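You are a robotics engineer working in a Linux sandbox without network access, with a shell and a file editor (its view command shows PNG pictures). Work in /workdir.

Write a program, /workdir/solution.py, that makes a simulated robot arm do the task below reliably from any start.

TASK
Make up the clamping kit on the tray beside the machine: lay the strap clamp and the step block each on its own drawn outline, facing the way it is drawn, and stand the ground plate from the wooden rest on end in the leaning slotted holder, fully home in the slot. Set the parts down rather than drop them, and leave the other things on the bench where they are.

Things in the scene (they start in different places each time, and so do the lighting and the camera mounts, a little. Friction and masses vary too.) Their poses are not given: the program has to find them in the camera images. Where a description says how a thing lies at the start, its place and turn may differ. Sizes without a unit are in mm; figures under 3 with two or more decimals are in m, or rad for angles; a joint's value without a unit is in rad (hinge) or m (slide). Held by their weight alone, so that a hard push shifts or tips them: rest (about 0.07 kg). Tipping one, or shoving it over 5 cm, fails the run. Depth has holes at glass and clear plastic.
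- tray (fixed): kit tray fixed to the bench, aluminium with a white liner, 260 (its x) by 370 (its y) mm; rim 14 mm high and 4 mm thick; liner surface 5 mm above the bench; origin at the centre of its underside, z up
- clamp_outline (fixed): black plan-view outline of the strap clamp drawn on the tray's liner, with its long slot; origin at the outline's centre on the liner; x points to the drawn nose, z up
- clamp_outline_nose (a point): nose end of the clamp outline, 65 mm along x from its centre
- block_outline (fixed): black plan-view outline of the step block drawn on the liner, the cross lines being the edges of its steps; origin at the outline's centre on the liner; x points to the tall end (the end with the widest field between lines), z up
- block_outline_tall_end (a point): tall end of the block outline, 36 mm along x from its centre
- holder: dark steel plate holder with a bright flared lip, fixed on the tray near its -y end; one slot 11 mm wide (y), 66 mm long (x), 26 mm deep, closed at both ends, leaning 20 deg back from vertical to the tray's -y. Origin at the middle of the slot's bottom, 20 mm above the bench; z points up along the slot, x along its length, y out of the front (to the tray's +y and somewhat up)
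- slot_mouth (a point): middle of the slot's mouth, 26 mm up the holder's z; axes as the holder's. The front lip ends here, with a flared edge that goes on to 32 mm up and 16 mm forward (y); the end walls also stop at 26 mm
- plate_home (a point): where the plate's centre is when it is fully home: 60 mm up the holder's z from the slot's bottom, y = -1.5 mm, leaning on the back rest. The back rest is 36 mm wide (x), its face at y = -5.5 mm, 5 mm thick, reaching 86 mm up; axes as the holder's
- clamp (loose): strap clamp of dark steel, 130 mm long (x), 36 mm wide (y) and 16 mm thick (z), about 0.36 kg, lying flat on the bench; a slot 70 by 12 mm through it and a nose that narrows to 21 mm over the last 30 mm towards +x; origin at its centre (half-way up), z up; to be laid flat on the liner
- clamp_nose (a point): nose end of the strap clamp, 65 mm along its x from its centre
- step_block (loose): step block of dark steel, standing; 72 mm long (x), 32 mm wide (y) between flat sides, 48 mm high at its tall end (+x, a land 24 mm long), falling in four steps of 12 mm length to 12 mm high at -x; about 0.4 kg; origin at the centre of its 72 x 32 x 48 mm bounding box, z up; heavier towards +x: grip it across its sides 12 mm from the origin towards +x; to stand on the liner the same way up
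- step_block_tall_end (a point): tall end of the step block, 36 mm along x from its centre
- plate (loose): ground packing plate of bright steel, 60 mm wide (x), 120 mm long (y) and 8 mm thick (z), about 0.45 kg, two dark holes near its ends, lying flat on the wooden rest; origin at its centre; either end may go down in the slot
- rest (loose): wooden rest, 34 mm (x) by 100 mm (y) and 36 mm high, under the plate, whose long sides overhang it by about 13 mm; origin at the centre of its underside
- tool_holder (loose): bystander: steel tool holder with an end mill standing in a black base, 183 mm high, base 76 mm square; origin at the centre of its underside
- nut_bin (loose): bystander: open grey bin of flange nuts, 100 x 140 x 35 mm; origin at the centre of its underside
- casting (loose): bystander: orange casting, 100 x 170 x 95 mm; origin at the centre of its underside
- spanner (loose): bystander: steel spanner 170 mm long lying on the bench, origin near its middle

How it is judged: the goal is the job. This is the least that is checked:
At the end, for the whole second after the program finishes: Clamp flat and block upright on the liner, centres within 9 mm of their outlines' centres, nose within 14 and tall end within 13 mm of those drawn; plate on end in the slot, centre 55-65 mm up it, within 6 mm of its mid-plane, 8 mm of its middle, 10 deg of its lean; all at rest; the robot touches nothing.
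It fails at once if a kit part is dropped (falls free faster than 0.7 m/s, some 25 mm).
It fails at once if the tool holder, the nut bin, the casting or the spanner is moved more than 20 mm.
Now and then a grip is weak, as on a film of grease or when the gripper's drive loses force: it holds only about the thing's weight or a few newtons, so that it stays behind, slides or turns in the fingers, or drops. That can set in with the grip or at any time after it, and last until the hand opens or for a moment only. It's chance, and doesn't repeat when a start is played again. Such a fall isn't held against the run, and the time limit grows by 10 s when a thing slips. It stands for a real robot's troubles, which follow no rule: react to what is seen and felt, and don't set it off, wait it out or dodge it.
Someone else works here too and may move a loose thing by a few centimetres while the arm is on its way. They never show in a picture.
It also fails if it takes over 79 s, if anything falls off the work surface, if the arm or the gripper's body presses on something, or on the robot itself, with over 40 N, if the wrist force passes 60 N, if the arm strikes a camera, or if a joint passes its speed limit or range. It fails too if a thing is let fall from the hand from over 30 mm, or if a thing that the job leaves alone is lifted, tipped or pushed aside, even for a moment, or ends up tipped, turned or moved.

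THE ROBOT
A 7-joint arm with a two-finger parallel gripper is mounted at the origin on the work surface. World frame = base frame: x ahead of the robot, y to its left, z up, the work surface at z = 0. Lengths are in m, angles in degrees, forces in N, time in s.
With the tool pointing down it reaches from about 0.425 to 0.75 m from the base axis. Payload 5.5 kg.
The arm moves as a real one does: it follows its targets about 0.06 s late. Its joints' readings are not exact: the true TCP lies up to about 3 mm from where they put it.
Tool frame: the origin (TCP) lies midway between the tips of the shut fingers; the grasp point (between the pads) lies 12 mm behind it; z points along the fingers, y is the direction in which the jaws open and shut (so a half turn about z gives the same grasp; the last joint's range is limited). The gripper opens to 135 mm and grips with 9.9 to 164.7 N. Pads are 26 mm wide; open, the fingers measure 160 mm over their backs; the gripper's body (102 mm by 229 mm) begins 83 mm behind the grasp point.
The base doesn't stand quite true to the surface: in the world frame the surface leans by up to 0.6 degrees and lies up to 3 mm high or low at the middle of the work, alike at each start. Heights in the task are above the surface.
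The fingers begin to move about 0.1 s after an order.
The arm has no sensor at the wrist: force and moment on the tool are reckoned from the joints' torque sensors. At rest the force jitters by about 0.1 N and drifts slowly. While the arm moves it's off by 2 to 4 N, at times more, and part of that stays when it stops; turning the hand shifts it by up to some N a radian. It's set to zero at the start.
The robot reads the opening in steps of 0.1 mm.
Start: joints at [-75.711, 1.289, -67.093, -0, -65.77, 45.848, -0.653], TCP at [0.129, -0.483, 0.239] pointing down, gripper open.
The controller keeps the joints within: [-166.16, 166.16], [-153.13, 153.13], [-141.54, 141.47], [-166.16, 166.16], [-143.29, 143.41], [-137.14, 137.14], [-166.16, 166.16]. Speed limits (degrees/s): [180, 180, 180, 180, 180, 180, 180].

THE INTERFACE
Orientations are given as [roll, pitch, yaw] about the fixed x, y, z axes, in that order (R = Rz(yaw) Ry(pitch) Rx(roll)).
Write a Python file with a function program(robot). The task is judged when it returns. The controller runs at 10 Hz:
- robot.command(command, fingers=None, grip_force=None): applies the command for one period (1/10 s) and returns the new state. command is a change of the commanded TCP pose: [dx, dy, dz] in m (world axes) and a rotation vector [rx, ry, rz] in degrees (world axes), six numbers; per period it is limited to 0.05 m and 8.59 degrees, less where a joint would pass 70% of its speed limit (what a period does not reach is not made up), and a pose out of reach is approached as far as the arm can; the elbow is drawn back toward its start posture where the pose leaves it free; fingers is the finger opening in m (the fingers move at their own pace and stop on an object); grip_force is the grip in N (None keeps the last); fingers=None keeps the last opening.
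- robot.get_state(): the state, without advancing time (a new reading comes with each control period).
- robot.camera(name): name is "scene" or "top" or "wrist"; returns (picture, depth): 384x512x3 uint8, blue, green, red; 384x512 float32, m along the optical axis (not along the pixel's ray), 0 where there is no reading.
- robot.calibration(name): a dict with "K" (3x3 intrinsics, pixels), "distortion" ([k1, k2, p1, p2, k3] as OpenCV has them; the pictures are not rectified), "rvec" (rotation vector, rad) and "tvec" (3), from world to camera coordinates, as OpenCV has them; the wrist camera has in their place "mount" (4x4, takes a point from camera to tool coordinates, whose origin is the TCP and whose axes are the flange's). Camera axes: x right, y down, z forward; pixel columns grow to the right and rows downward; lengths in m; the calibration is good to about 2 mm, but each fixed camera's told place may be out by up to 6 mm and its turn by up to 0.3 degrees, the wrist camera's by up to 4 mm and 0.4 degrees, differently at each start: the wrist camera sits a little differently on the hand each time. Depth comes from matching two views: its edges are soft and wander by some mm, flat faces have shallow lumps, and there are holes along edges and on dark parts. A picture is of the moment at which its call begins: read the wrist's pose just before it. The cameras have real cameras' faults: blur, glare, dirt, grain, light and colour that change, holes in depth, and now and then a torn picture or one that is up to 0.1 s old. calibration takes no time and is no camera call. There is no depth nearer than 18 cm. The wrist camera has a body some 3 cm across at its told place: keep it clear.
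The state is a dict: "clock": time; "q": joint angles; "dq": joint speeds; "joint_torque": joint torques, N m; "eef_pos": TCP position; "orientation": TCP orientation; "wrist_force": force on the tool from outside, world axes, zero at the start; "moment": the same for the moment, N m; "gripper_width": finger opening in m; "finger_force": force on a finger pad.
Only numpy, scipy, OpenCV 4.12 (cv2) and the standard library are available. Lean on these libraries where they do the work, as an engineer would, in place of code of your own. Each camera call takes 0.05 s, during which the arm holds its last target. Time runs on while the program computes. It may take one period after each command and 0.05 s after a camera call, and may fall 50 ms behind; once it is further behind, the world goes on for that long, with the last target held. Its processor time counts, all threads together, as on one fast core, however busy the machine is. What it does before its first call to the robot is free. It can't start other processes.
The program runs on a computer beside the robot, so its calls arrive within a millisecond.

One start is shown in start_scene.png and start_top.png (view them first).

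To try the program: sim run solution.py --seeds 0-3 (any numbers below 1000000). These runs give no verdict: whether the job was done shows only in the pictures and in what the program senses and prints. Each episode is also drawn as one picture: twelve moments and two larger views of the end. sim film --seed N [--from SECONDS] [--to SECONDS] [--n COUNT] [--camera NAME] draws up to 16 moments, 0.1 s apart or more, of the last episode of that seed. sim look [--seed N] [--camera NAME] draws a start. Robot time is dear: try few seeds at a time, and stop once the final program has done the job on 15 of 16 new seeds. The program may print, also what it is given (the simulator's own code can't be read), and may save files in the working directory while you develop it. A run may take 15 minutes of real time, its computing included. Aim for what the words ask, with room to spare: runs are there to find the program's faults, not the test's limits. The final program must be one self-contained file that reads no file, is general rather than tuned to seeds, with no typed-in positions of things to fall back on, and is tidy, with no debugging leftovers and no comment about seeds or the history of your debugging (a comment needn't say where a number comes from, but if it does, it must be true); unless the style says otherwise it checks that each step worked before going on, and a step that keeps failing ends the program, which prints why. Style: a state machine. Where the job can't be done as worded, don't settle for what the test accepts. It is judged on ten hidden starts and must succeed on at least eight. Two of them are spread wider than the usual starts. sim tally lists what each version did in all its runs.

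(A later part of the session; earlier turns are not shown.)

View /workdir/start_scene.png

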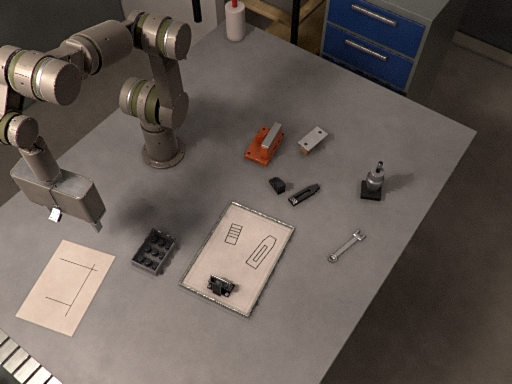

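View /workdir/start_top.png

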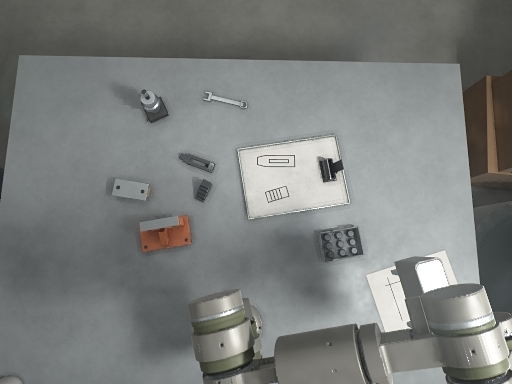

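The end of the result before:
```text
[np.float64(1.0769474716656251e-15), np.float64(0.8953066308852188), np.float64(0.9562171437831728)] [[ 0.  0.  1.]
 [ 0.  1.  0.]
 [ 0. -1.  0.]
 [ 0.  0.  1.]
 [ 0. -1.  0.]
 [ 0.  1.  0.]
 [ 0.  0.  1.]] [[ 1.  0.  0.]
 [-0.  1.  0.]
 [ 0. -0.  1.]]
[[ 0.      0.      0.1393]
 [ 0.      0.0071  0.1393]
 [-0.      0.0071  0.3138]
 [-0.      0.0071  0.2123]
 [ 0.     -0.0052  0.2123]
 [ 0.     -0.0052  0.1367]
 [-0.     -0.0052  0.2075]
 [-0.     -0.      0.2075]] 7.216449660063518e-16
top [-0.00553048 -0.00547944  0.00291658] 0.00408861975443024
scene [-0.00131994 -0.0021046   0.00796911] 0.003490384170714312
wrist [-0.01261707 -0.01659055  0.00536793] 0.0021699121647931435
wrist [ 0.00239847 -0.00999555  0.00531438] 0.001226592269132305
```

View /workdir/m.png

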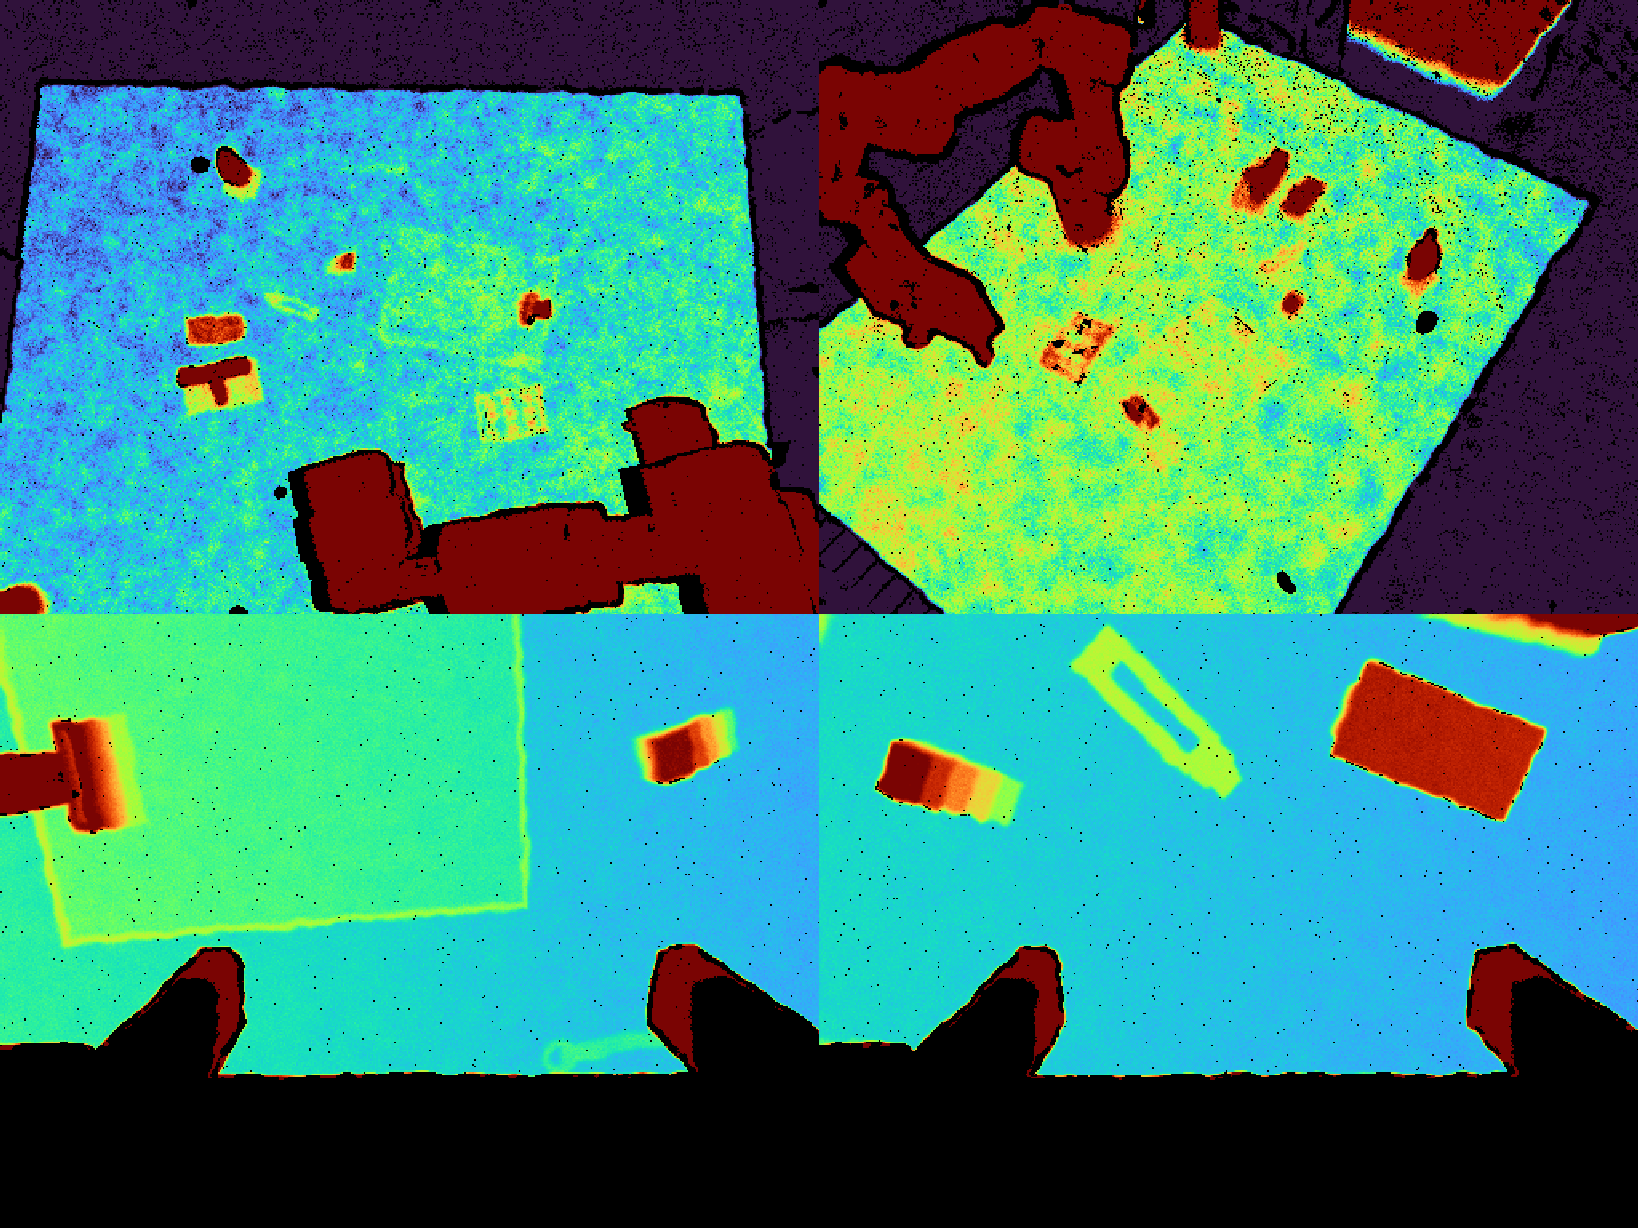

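```bash
cd /workdir; for s in $(seq 6 29); do sim look --seed $s --camera top >/dev/null; done; python3 -c "
import cv2,numpy as np
im=[cv2.imread(f'pics/look_{i}.png')[50:300,70:420] for i in range(7,31)]
cv2.imwrite('m.png',np.vstack([np.hstack(im[i:i+4]) for i in range(0,24,4)]))"
```

View /workdir/m.png

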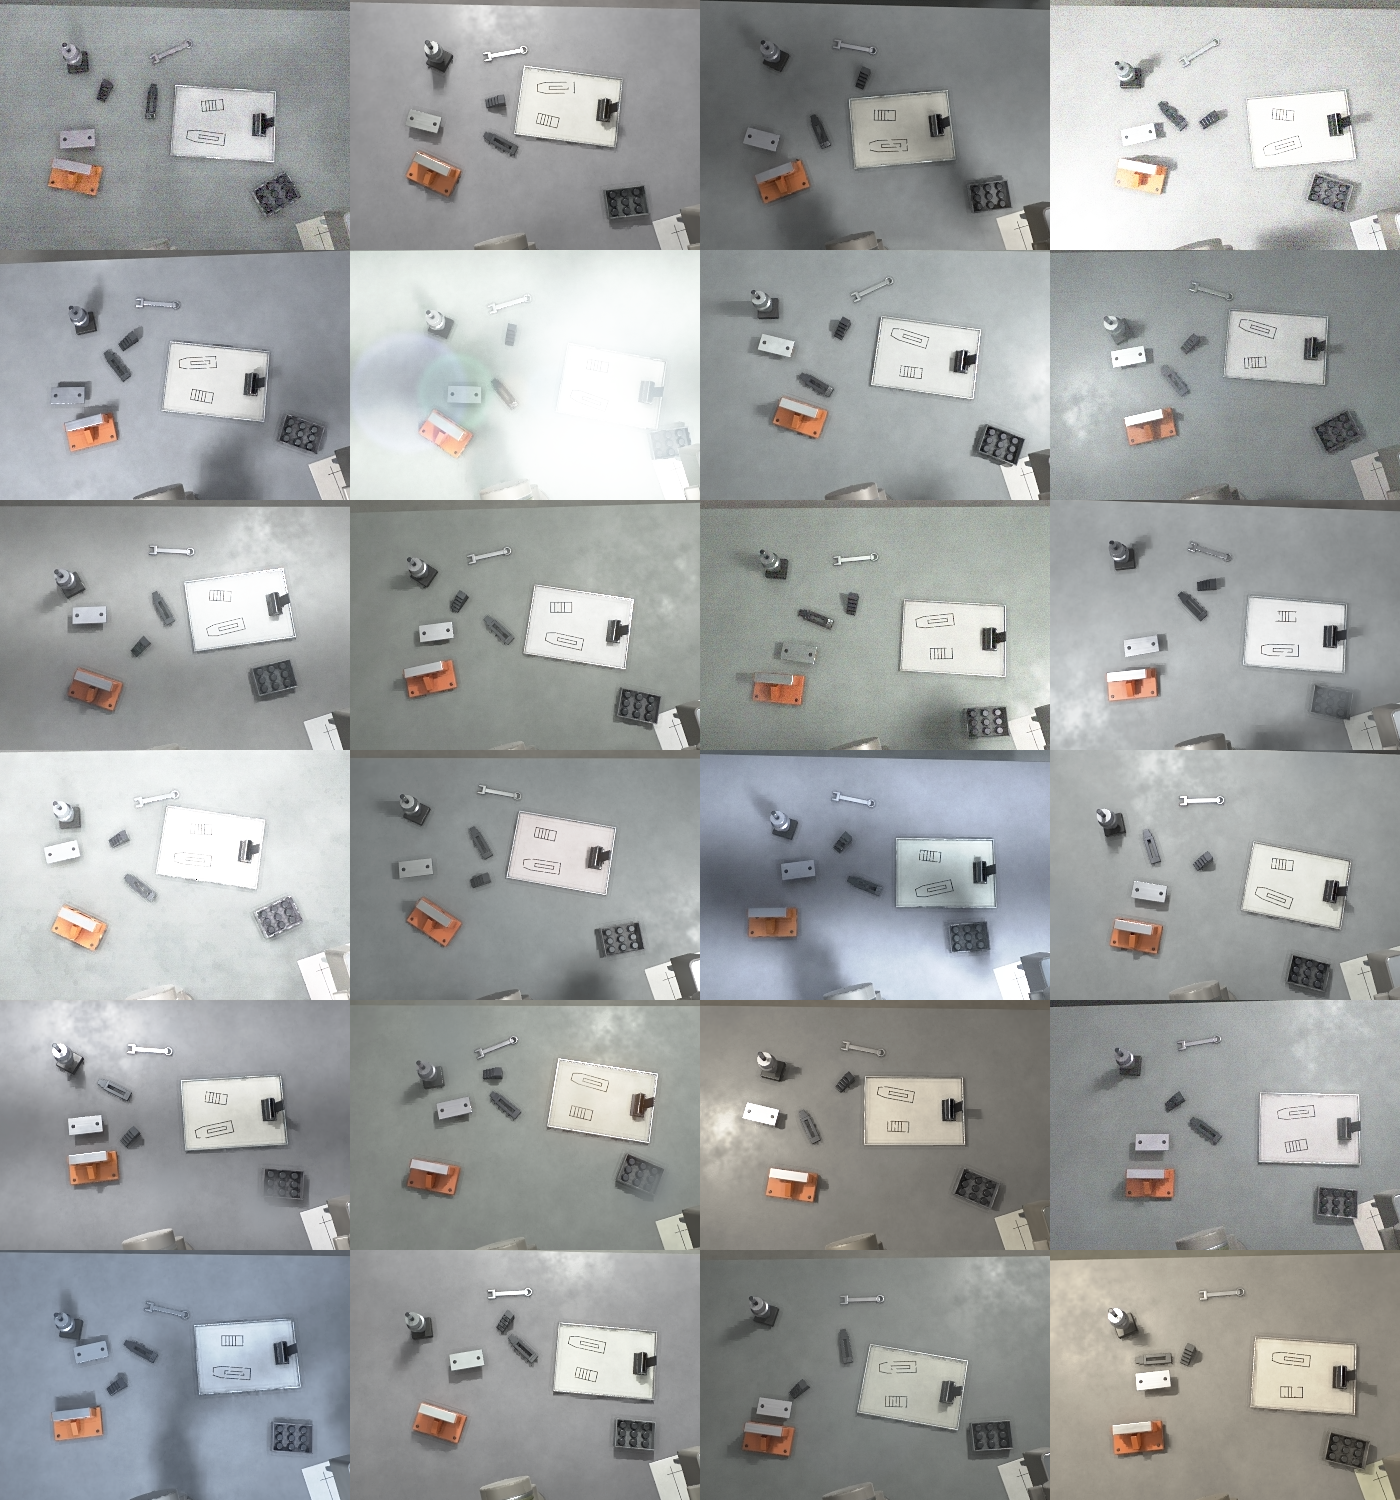

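```bash
cd /workdir; cat > probe.py <<'E'
import numpy as np, pickle, cv2, glob
from scipy.spatial.transform import Rotation as Rot
def program(robot):
    log=[];shots=[]
    s=robot.get_state()
    cal={n:robot.calibration(n) for n in('scene','top','wrist')}
    def shot(n):
        s=robot.get_state(); im,d=robot.camera(n); shots.append((n,s,im,d)); return d
    for n in ('top','top','scene','wrist'): shot(n)
    d=shots[0][3];c=cal['top'];K=c['K'];v,u=np.mgrid[:384,:512]
    p=(np.dstack([(u-K[0,2])/K[0,0]*d,(v-K[1,2])/K[1,1]*d,d])-c['tvec'])@cv2.Rodrigues(c['rvec'])[0]
    m=(d>0)&(p[...,2]>.048)&(p[...,2]<.12)&(p[...,0]>.42)&(p[...,0]<.75)&(p[...,1]<-.05)&(p[...,1]>-.4)
    h=np.median(p[m],0);print(h)
    cp=np.array(s['eef_pos']); cR=Rot.from_euler('xyz',s['orientation'],degrees=True)
    def go(p,R,v=0.04,w=7):
        nonlocal cp,cR
        p=np.array(p); rv=(R*cR.inv()).as_rotvec(degrees=True)
        n=int(max(np.linalg.norm(p-cp)/v,np.linalg.norm(rv)/w))+1
        for i in range(n): log.append(robot.command(list((p-cp)/n)+list(rv/n)))
        for i in range(3): log.append(robot.command([0]*6))
        cp,cR=p,R
        print(log[-1]['clock'],np.round(log[-1]['eef_pos']-p,4),np.round(log[-1]['q'],1),np.round(log[-1]['wrist_force'],1))
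    D=lambda a:Rot.from_euler('xyz',[180,0,a],degrees=True)
    go([h[0]+.04,h[1]+.13,0.28],D(180)); shot('wrist')
    go([0.62,0.22,0.33],D(180)); shot('wrist')
    go([0.5,0.25,0.33],D(180)); shot('wrist')
    go([h[0],h[1]+.02,0.25],Rot.from_euler('x',-25,degrees=True)*D(90)); shot('wrist')
    go([h[0],h[1]+.02,0.13],Rot.from_euler('x',-25,degrees=True)*D(90)); shot('wrist');shot('wrist')
    pickle.dump((cal,shots,log),open(f'/workdir/data/s_{h[0]:.4f}.pkl','wb'))
E
for s in 3 9 11 13 18 26 28 6; do sim run probe.py --seeds $s | grep -v drawn; mv data/s_0.*.pkl data/seed$s.pkl; done
```

```text
seed 3: ran (8.0 s)
  peaks (forces smoothed over 0.04 s; joint_speed as a share of its limit): {'wrist_N': 7.09, 'joint_speed': 0.3}
  printed:
    [ 0.54580343 -0.31984679  0.06054302]
    1.9 [-0.001  -0.0008  0.0002] [-18.6  21.4 -42.1   0.  -55.   61.5 -18.5] [-2.5 -0.7 -2.3]
    3.35 [0.0003 0.0006 0.0009] [ 19.1  32.3 -24.7   0.  -45.3  77.5  18.9] [-1.2 -2.1 -1.8]
    4.1 [ 0.0006 -0.0006 -0.0003] [ 25.9  14.  -44.4   0.  -58.   63.7  25.9] [-2.3  0.1 -1.8]
    5.85 [-0.0019  0.0019  0.0009] [ -8.3   9.6 -64.7 -25.3 -58.6  42.2  75.7] [ 1.3 -1.1 -2.1]
    6.6 [ 0.0016 -0.0013  0.0033] [ -8.6  10.2 -77.6 -24.9 -56.8  31.3  81.3] [ 0.3 -0.2 -0.6]
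1 run
seed 9: ran (8.3 s)
  peaks (forces smoothed over 0.04 s; joint_speed as a share of its limit): {'wrist_N': 6.92, 'joint_speed': 0.3}
  printed:
    [ 0.51378751 -0.39293416  0.05016103]
    1.8 [-0.0012 -0.0008  0.0003] [-26.   20.9 -42.6   0.  -55.3  61.2 -25.9] [-0.7  1.  -2.5]
    3.45 [0.0003 0.0006 0.0006] [ 19.1  32.3 -24.7   0.  -45.4  77.5  18.9] [-0.4  2.3 -3. ]
    4.2 [ 0.0005 -0.0005 -0.0002] [ 25.9  14.  -44.4   0.  -58.   63.7  25.9] [-0.9  3.4 -2.3]
    6.15 [-0.0016  0.0023  0.0007] [-16.6   7.7 -66.8 -24.1 -58.1  39.2  68.4] [-1.1  0.2 -1.3]
    6.9 [ 0.0018 -0.0013  0.0032] [-16.9   8.3 -79.7 -24.1 -56.2  28.3  73.9] [ 0.2 -0.8 -0.9]
1 run
seed 11: stopped at 0.20 s: the program stopped with an error, or used up its computing time (0.2 s)
  peaks (forces smoothed over 0.04 s; joint_speed as a share of its limit): {'wrist_N': 0.04, 'joint_speed': 0.0}
  printed:
    numpy/_core/fromnumeric.py:3860: RuntimeWarning: Mean of empty slice.
      return _methods._mean(a, axis=axis, dtype=dtype,
    numpy/_core/_methods.py:136: RuntimeWarning: invalid value encountered in divide
      ret = um.true_divide(
    Traceback (most recent call last):
      File "/workdir/probe.py", line 24, in program
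        go([h[0]+.04,h[1]+.13,0.28],D(180)); shot('wrist')
        ~~^^^^^^^^^^^^^^^^^^^^^^^^^^^^^^^^^
      File "/workdir/probe.py", line 18, in go
        n=int(max(np.linalg.norm(p-cp)/v,np.linalg.norm(rv)/w))+1
          ~~~^^^^^^^^^^^^^^^^^^^^^^^^^^^^^^^^^^^^^^^^^^^^^^^^^^
    ValueError: cannot convert float NaN to integer
    [nan nan nan]
1 run
seed 13: ran (8.2 s)
  peaks (forces smoothed over 0.04 s; joint_speed as a share of its limit): {'wrist_N': 7.21, 'joint_speed': 0.31}
  printed:
    [ 0.58272429 -0.33574984  0.05974719]
    2.0 [-0.0013 -0.0008 -0.0003] [-18.9  28.8 -34.    0.  -50.   67.2 -18.7] [ 1.9 -2.   0.1]
    3.45 [0.0002 0.0008 0.0015] [ 19.1  32.1 -24.9   0.  -45.1  77.7  18.9] [ 2.8 -2.  -0.2]
    4.2 [ 0.0009 -0.0005 -0.0004] [ 25.9  14.  -44.5   0.  -57.7  63.9  25.9] [ 2.7 -1.1  0.7]
    6.05 [0.0002 0.0016 0.0013] [ -9.5  16.  -58.  -25.1 -55.1  45.2  74.5] [1.2 3.6 0.3]
    6.8 [ 0.0003 -0.0011  0.0033] [ -9.8  16.5 -70.9 -24.8 -53.9  34.4  80.1] [ 1.3  2.5 -0.8]
1 run
seed 18: ran (8.0 s)
  peaks (forces smoothed over 0.04 s; joint_speed as a share of its limit): {'wrist_N': 7.1, 'joint_speed': 0.3}
  printed:
    [ 0.56734706 -0.29473086  0.06779757]
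    2.0 [-0.0011 -0.0009  0.0001] [-15.8  23.8 -39.5   0.  -53.4  63.3 -15.7] [ 0.6 -2.8  0.3]
    3.35 [0.0004 0.0007 0.0012] [ 19.1  32.2 -24.8   0.  -45.3  77.5  18.9] [ 1.3 -4.  -0.1]
    4.1 [ 0.0007 -0.0006 -0.0003] [ 25.9  14.  -44.4   0.  -57.9  63.8  25.9] [ 0.9 -2.9  0. ]
    5.85 [-0.0005  0.0016  0.0011] [ -5.5  12.4 -61.8 -25.5 -57.7  44.2  78.1] [-1.4 -0.1 -1.5]
    6.6 [ 0.0008 -0.0012  0.0033] [ -5.8  13.  -74.7 -25.1 -56.2  33.4  83.8] [ 0.5 -1.1  0.8]
1 run
seed 26: ran (8.4 s)
  peaks (forces smoothed over 0.04 s; joint_speed as a share of its limit): {'wrist_N': 7.11, 'joint_speed': 0.36}
  printed:
    [ 0.58520065 -0.38900473  0.05643665]
    1.9 [-0.0009 -0.0009 -0.0002] [-23.1  33.1 -29.2   0.  -46.8  70.9 -22.9] [-0.3  0.8 -1.2]
    3.55 [0.0001 0.0005 0.0015] [ 19.1  32.  -25.2   0.  -44.9  77.8  18.9] [ 0.9  1.9 -0.2]
    4.3 [ 0.0011 -0.0004 -0.0003] [ 25.9  13.9 -44.6   0.  -57.5  64.   25.9] [ 0.8  1.9 -1.7]
    6.25 [0.0005 0.0017 0.0013] [-14.6  18.7 -55.3 -24.5 -52.9  45.5  70. ] [ 0.3  0.9 -0.2]
    7.0 [ 0.0001 -0.0018  0.0037] [-14.8  19.1 -68.1 -24.5 -51.8  34.5  75.4] [ 0.7  0.1 -0.4]
1 run
seed 28: ran (7.8 s)
  peaks (forces smoothed over 0.04 s; joint_speed as a share of its limit): {'wrist_N': 7.3, 'joint_speed': 0.34}
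  printed:
    [ 0.4406186  -0.29430924  0.07013708]
    1.7 [-0.0007 -0.0009  0.0004] [-19.6   3.6 -59.9   0.  -65.2  51.1 -19.5] [-0.7  1.3  0.7]
    3.15 [0.0003 0.0002 0.    ] [ 19.1  32.5 -24.4   0.  -45.8  77.3  18.9] [ 0.5  0.5 -0.4]
    3.9 [ 0.     -0.0006 -0.0001] [ 25.9  14.1 -44.1   0.  -58.4  63.5  25.9] [0.5 0.3 0.8]
    5.65 [0.0001 0.0013 0.0027] [ -6.5  -7.5 -80.3 -25.6 -67.1  35.6  76.8] [-0.4  1.4  1.3]
    6.4 [-0.0001 -0.0012  0.0006] [ -6.9  -7.1 -94.6 -25.  -64.3  25.1  82.6] [0.3 0.8 0.5]
1 run
seed 6: ran (8.1 s)
  peaks (forces smoothed over 0.04 s; joint_speed as a share of its limit): {'wrist_N': 7.15, 'joint_speed': 0.3}
  printed:
    [ 0.52210397 -0.3488356   0.06454573]
    1.8 [-0.0009 -0.0009  0.0004] [-21.9  19.2 -44.5   0.  -56.3  60.  -21.8] [-4.4 -1.5 -0.8]
    3.35 [0.0004 0.0004 0.0006] [ 19.1  32.3 -24.7   0.  -45.4  77.5  18.9] [-3.4 -2.2  0. ]
    4.1 [ 0.0005 -0.0006 -0.0003] [ 25.9  14.  -44.4   0.  -58.   63.7  25.9] [-4.2 -0.7 -1.7]
    5.95 [-0.0017  0.0021  0.0007] [-11.7   6.9 -67.5 -24.8 -59.3  40.   72.7] [-0.5 -0.  -1. ]
    6.7 [ 0.0018 -0.0013  0.0033] [-12.    7.6 -80.5 -24.6 -57.3  29.2  78.3] [-0.5 -2.1 -1.3]
1 run
mv: cannot stat 'data/s_0.*.pkl': No such file or directory
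```

```bash
cd /workdir; sed -i 's/p\[...,1\]>-.4)/p[...,1]>-.52)/' probe.py; sim run probe.py --seeds 11 | grep -v drawn; mv data/s_0.*.pkl data/seed11.pkl
cat > v2.py <<'E'
import pickle,cv2,numpy as np,sys
from scipy.spatial.transform import Rotation as Rot
def cloud(cal,n,s,d):
    c=cal[n];K=c['K'];v,u=np.mgrid[:384,:512]
    xy=cv2.undistortPoints(np.stack([u,v],-1).reshape(-1,1,2).astype(float),K,c['distortion']).reshape(384,512,2)
    p=np.dstack([xy,np.ones((384,512))])*d[...,None]
    if n=='wrist':
        T=np.eye(4);T[:3,:3]=Rot.from_euler('xyz',s['orientation'],degrees=True).as_matrix();T[:3,3]=s['eef_pos'];T=T@c['mount']
        return p@T[:3,:3].T+T[:3,3]
    R=cv2.Rodrigues(c['rvec'])[0]; return (p-c['tvec'])@R
def dv(z,d,lo,hi):
    c=cv2.applyColorMap(np.clip((z-lo)/(hi-lo)*255,0,255).astype(np.uint8),cv2.COLORMAP_TURBO); c[d==0]=0; return c
if __name__=='__main__':
  rows=[]
  for sd in sys.argv[2:]:
    cal,shots,log=pickle.load(open(f'data/seed{sd}.pkl','rb'))
    r=[]
    for i in eval(sys.argv[1]):
        n,s,im,d=shots[i];r+=[im[:300],dv(cloud(cal,n,s,d)[...,2],d,-.015,.07)[:300]]
    rows.append(np.hstack(r))
  cv2.imwrite('m.png',np.vstack(rows))
E
python3 v2.py 4,8 3 9 11 13 18; cp m.png m1.png; python3 v2.py 0,6 3 9 11 26 28
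```

View /workdir/m1.png

View /workdir/m.png

```text
seed 11: ran (8.5 s)
  peaks (forces smoothed over 0.04 s; joint_speed as a share of its limit): {'wrist_N': 6.84, 'joint_speed': 0.3}
  printed:
    [ 0.42098632 -0.44765066  0.04902822]
    1.6 [-0.0012 -0.0008  0.0004] [-35.3  11.9 -51.9   0.  -60.6  55.5 -35.1] [ 0.5 -0.   0.5]
    3.45 [0.0004 0.0005 0.0001] [ 19.1  32.5 -24.5   0.  -45.6  77.4  18.9] [ 1.4 -0.3 -0.1]
    4.2 [ 0.0003 -0.0005 -0.0001] [ 25.9  14.1 -44.2   0.  -58.2  63.6  25.9] [1.7 0.7 2.1]
    6.35 [-0.0006  0.0027  0.0002] [-26.2  -2.3 -76.3 -22.3 -61.3  32.8  59.7] [-1.7  1.6  1.4]
    7.1 [ 0.002  -0.0007  0.0028] [-26.4  -1.8 -89.7 -22.6 -58.6  22.2  65. ] [-0.2  2.3  0.4]
1 run
```

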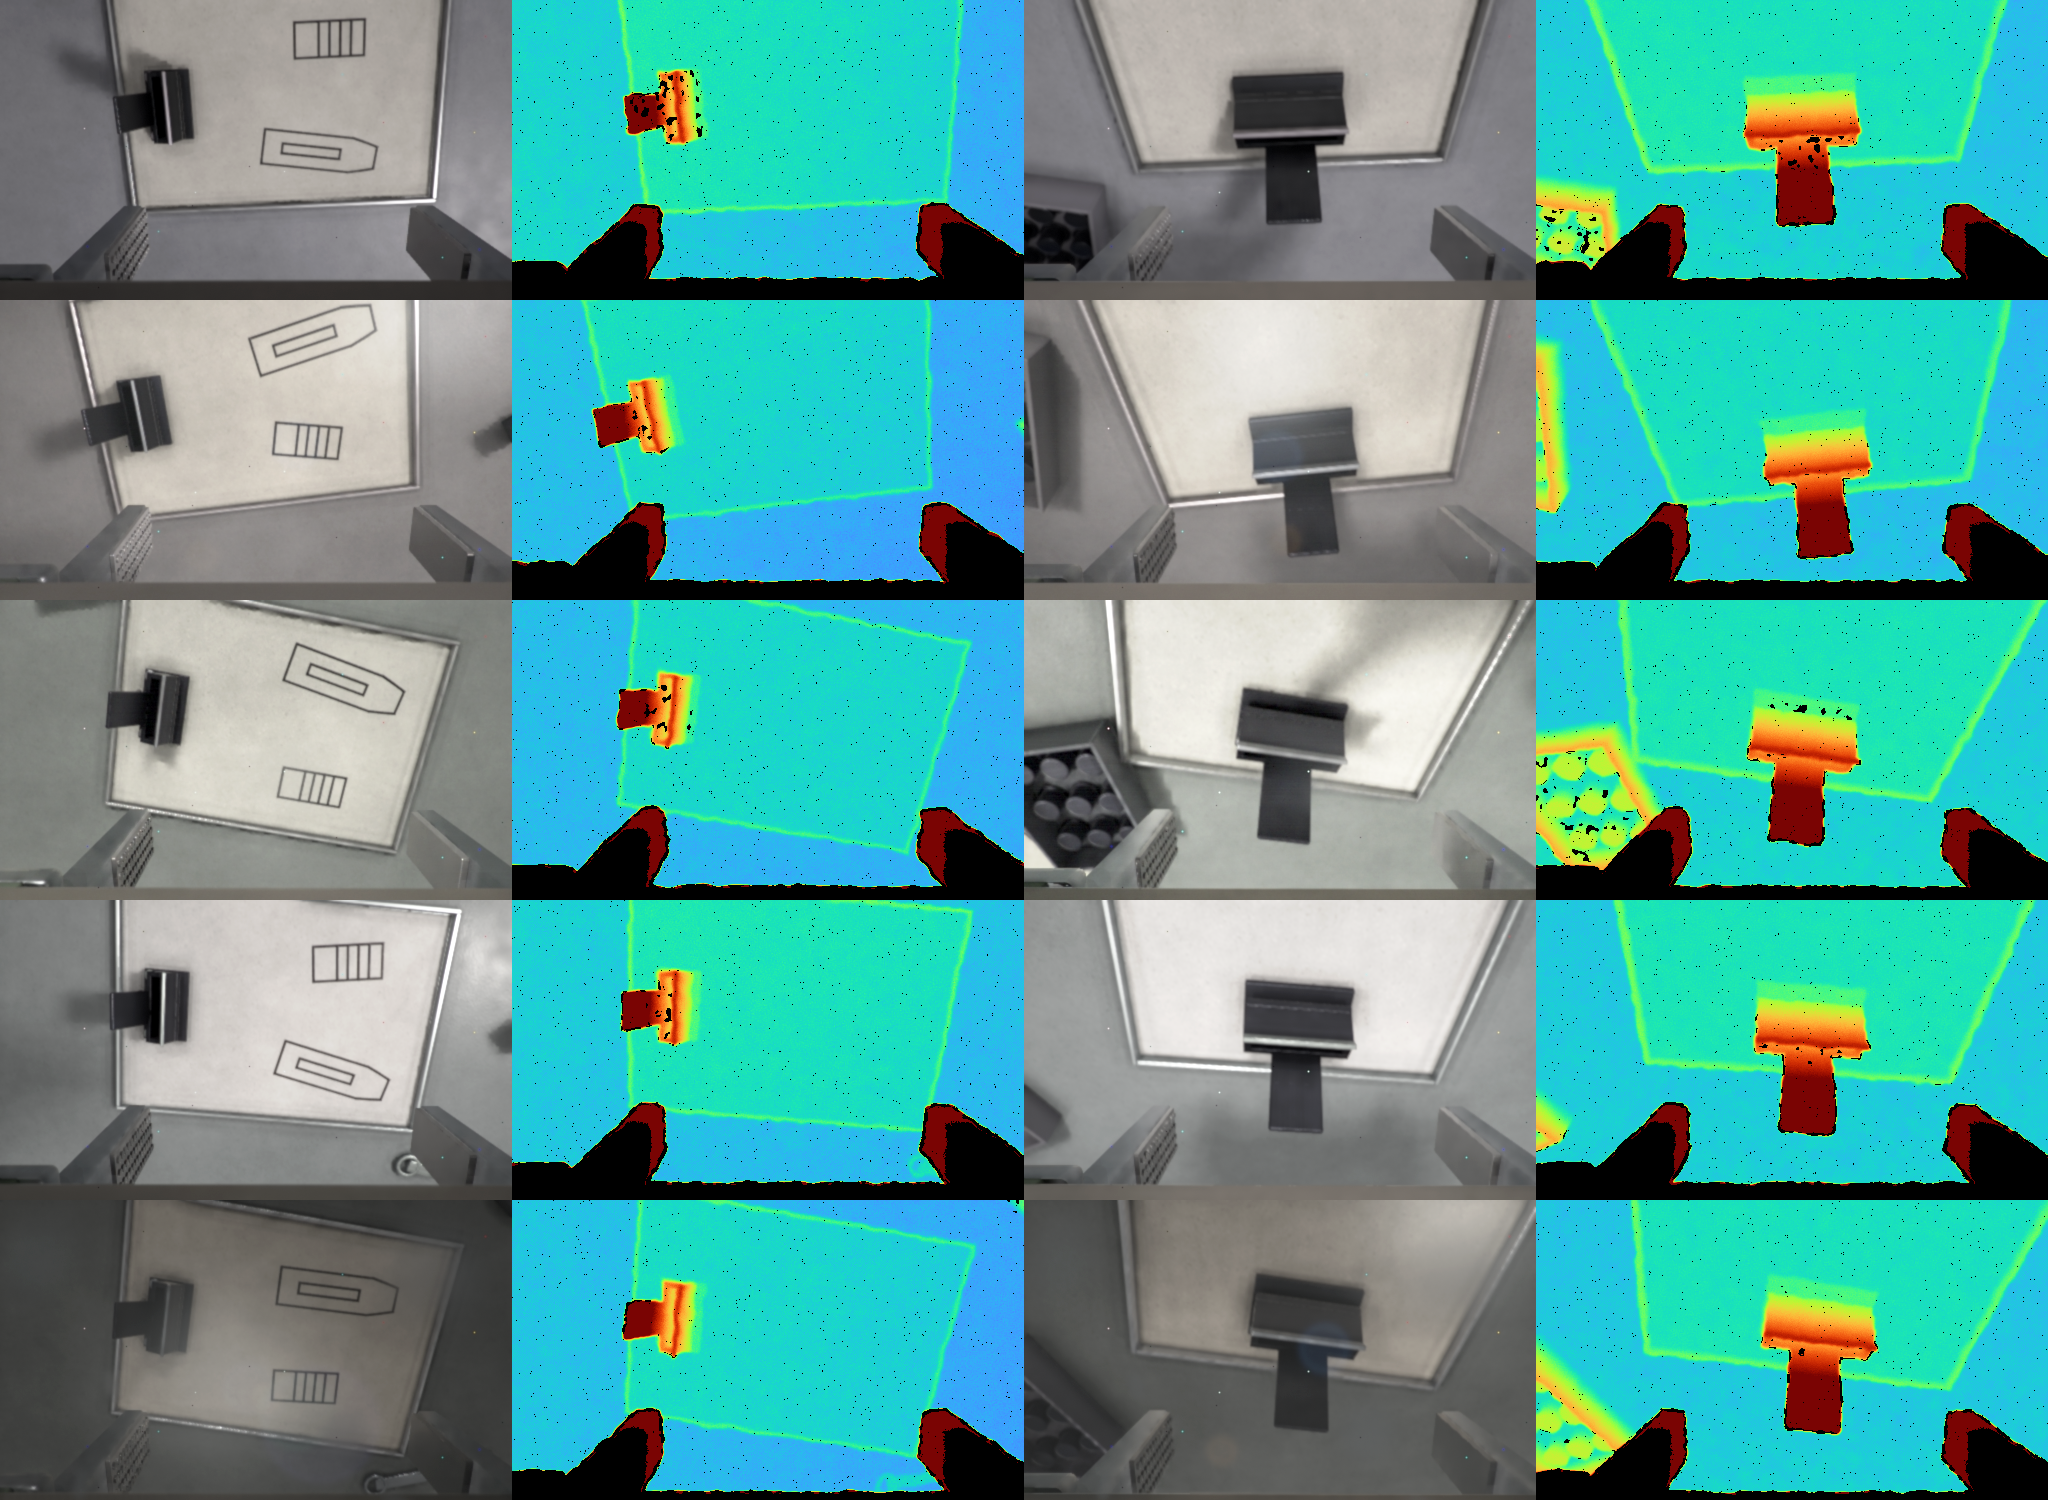

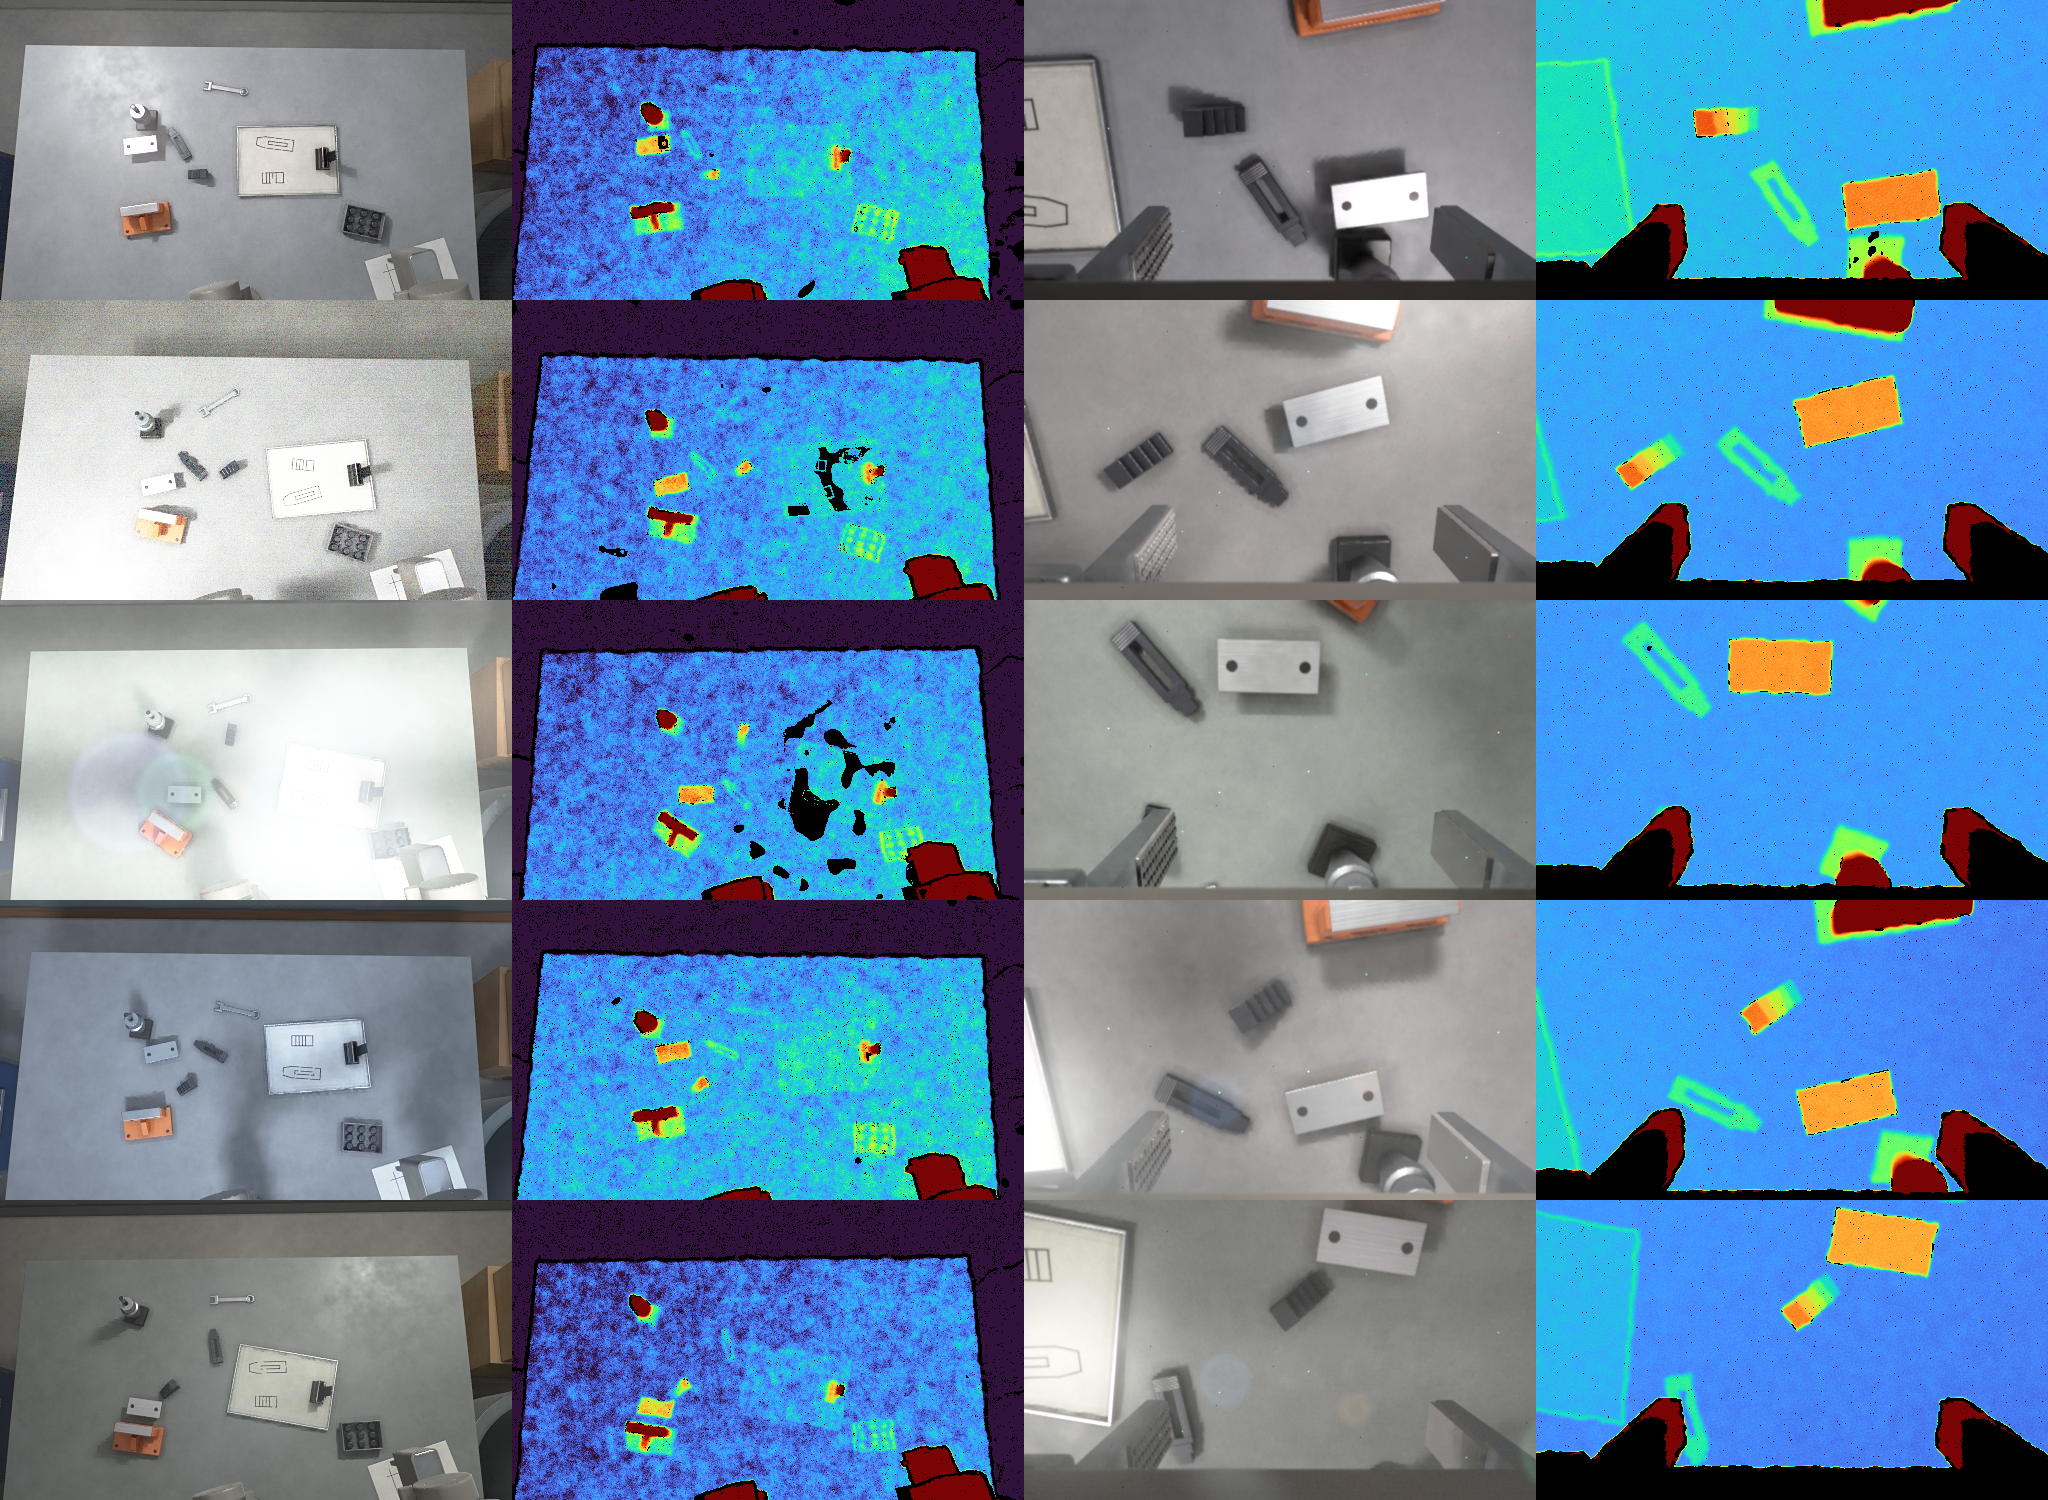

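```bash
cd /workdir; python3 -c "import matplotlib; print(matplotlib.__version__)"; cat > v3.py <<'E'
from v2 import *
def scat(img,xy,c,lo,hi):
    h,w=img.shape[:2]
    for p in ((xy-lo)/(np.array(hi)-lo)*[w,h]).astype(int): cv2.circle(img,(p[0],h-p[1]),1,c,-1)
def panel(lo,hi,sc=10):
    img=np.full((int((hi[1]-lo[1])*sc),int((hi[0]-lo[0])*sc),3),255,np.uint8);h=img.shape[0]
    for x in range(int(np.ceil(lo[0]/10))*10,hi[0],10): cv2.line(img,(int((x-lo[0])*sc),0),(int((x-lo[0])*sc),h),(200,200,200));cv2.putText(img,str(x),(int((x-lo[0])*sc),12),0,.4,(0,0,0))
    for y in range(int(np.ceil(lo[1]/10))*10,hi[1],10): cv2.line(img,(0,h-int((y-lo[1])*sc)),(2000,h-int((y-lo[1])*sc)),(200,200,200));cv2.putText(img,str(y),(0,h-int((y-lo[1])*sc)),0,.4,(0,0,0))
    return img
C=[(255,0,0),(0,150,0),(0,0,255),(0,0,0),(200,0,200),(0,160,200),(200,160,0),(120,120,120)]
if __name__=='__main__':
  rows=[]
  for k,sd in enumerate((3,9,11,13)):
    cal,shots,log=pickle.load(open(f'data/seed{sd}.pkl','rb'))
    print(cal['wrist']['mount'][:3].round(4),cal['wrist']['K'].ravel(),cal['wrist']['distortion'])
    r=[]
    P=[]
    for i in (3,5):
      n,s,im,d=shots[i]
      p=cloud(cal,n,dict(orientation=[0,0,0],eef_pos=[0,0,0]),d)[(d>0)&(d<.25)]*1000;P.append(p)
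    for ax,lo,hi in (((0,2),(-25,-30),(25,10)),((1,2),(-90,-30),(-55,10)),((1,2),(55,-30),(90,10)),((1,0),(55,-20),(90,20))):
      im=panel(lo,hi)
      for j,p in enumerate(P): scat(im,p[:,ax],C[j*2],lo,hi)
      r.append(im)
    r.append(cv2.resize(np.hstack([shots[3][2][195:295,80:180],shots[3][2][195:295,390:490]]),(800,400),interpolation=cv2.INTER_CUBIC))
    rows.append(np.hstack(r))
  cv2.imwrite('m.png',np.vstack(rows))
E
python3 v3.py
```

View /workdir/m.png

```text
[[-1.300e-03 -9.662e-01 -2.578e-01  7.990e-02]
 [ 1.000e+00 -1.400e-03  0.000e+00 -1.340e-02]
 [-4.000e-04 -2.578e-01  9.662e-01 -1.952e-01]] [394.952   0.    253.036   0.    394.952 173.66    0.      0.      1.   ] [0. 0. 0. 0. 0.]
[[-1.300e-03 -9.662e-01 -2.578e-01  7.990e-02]
 [ 1.000e+00 -1.400e-03  0.000e+00 -1.340e-02]
 [-4.000e-04 -2.578e-01  9.662e-01 -1.953e-01]] [394.952   0.    253.036   0.    394.952 173.66    0.      0.      1.   ] [0. 0. 0. 0. 0.]
[[-1.300e-03 -9.662e-01 -2.578e-01  7.990e-02]
 [ 1.000e+00 -1.400e-03  0.000e+00 -1.340e-02]
 [-4.000e-04 -2.578e-01  9.662e-01 -1.952e-01]] [394.952   0.    253.036   0.    394.952 173.66    0.      0.      1.   ] [0. 0. 0. 0. 0.]
[[-1.300e-03 -9.662e-01 -2.578e-01  7.990e-02]
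 [ 1.000e+00 -1.400e-03  0.000e+00 -1.340e-02]
 [-4.000e-04 -2.578e-01  9.662e-01 -1.953e-01]] [394.952   0.    253.036   0.    394.952 173.66    0.      0.      1.   ] [0. 0. 0. 0. 0.]
Traceback (most recent call last):
  File "<string>", line 1, in <module>
    import matplotlib; print(matplotlib.__version__)
    ^^^^^^^^^^^^^^^^^
ModuleNotFoundError: No module named 'matplotlib'
```

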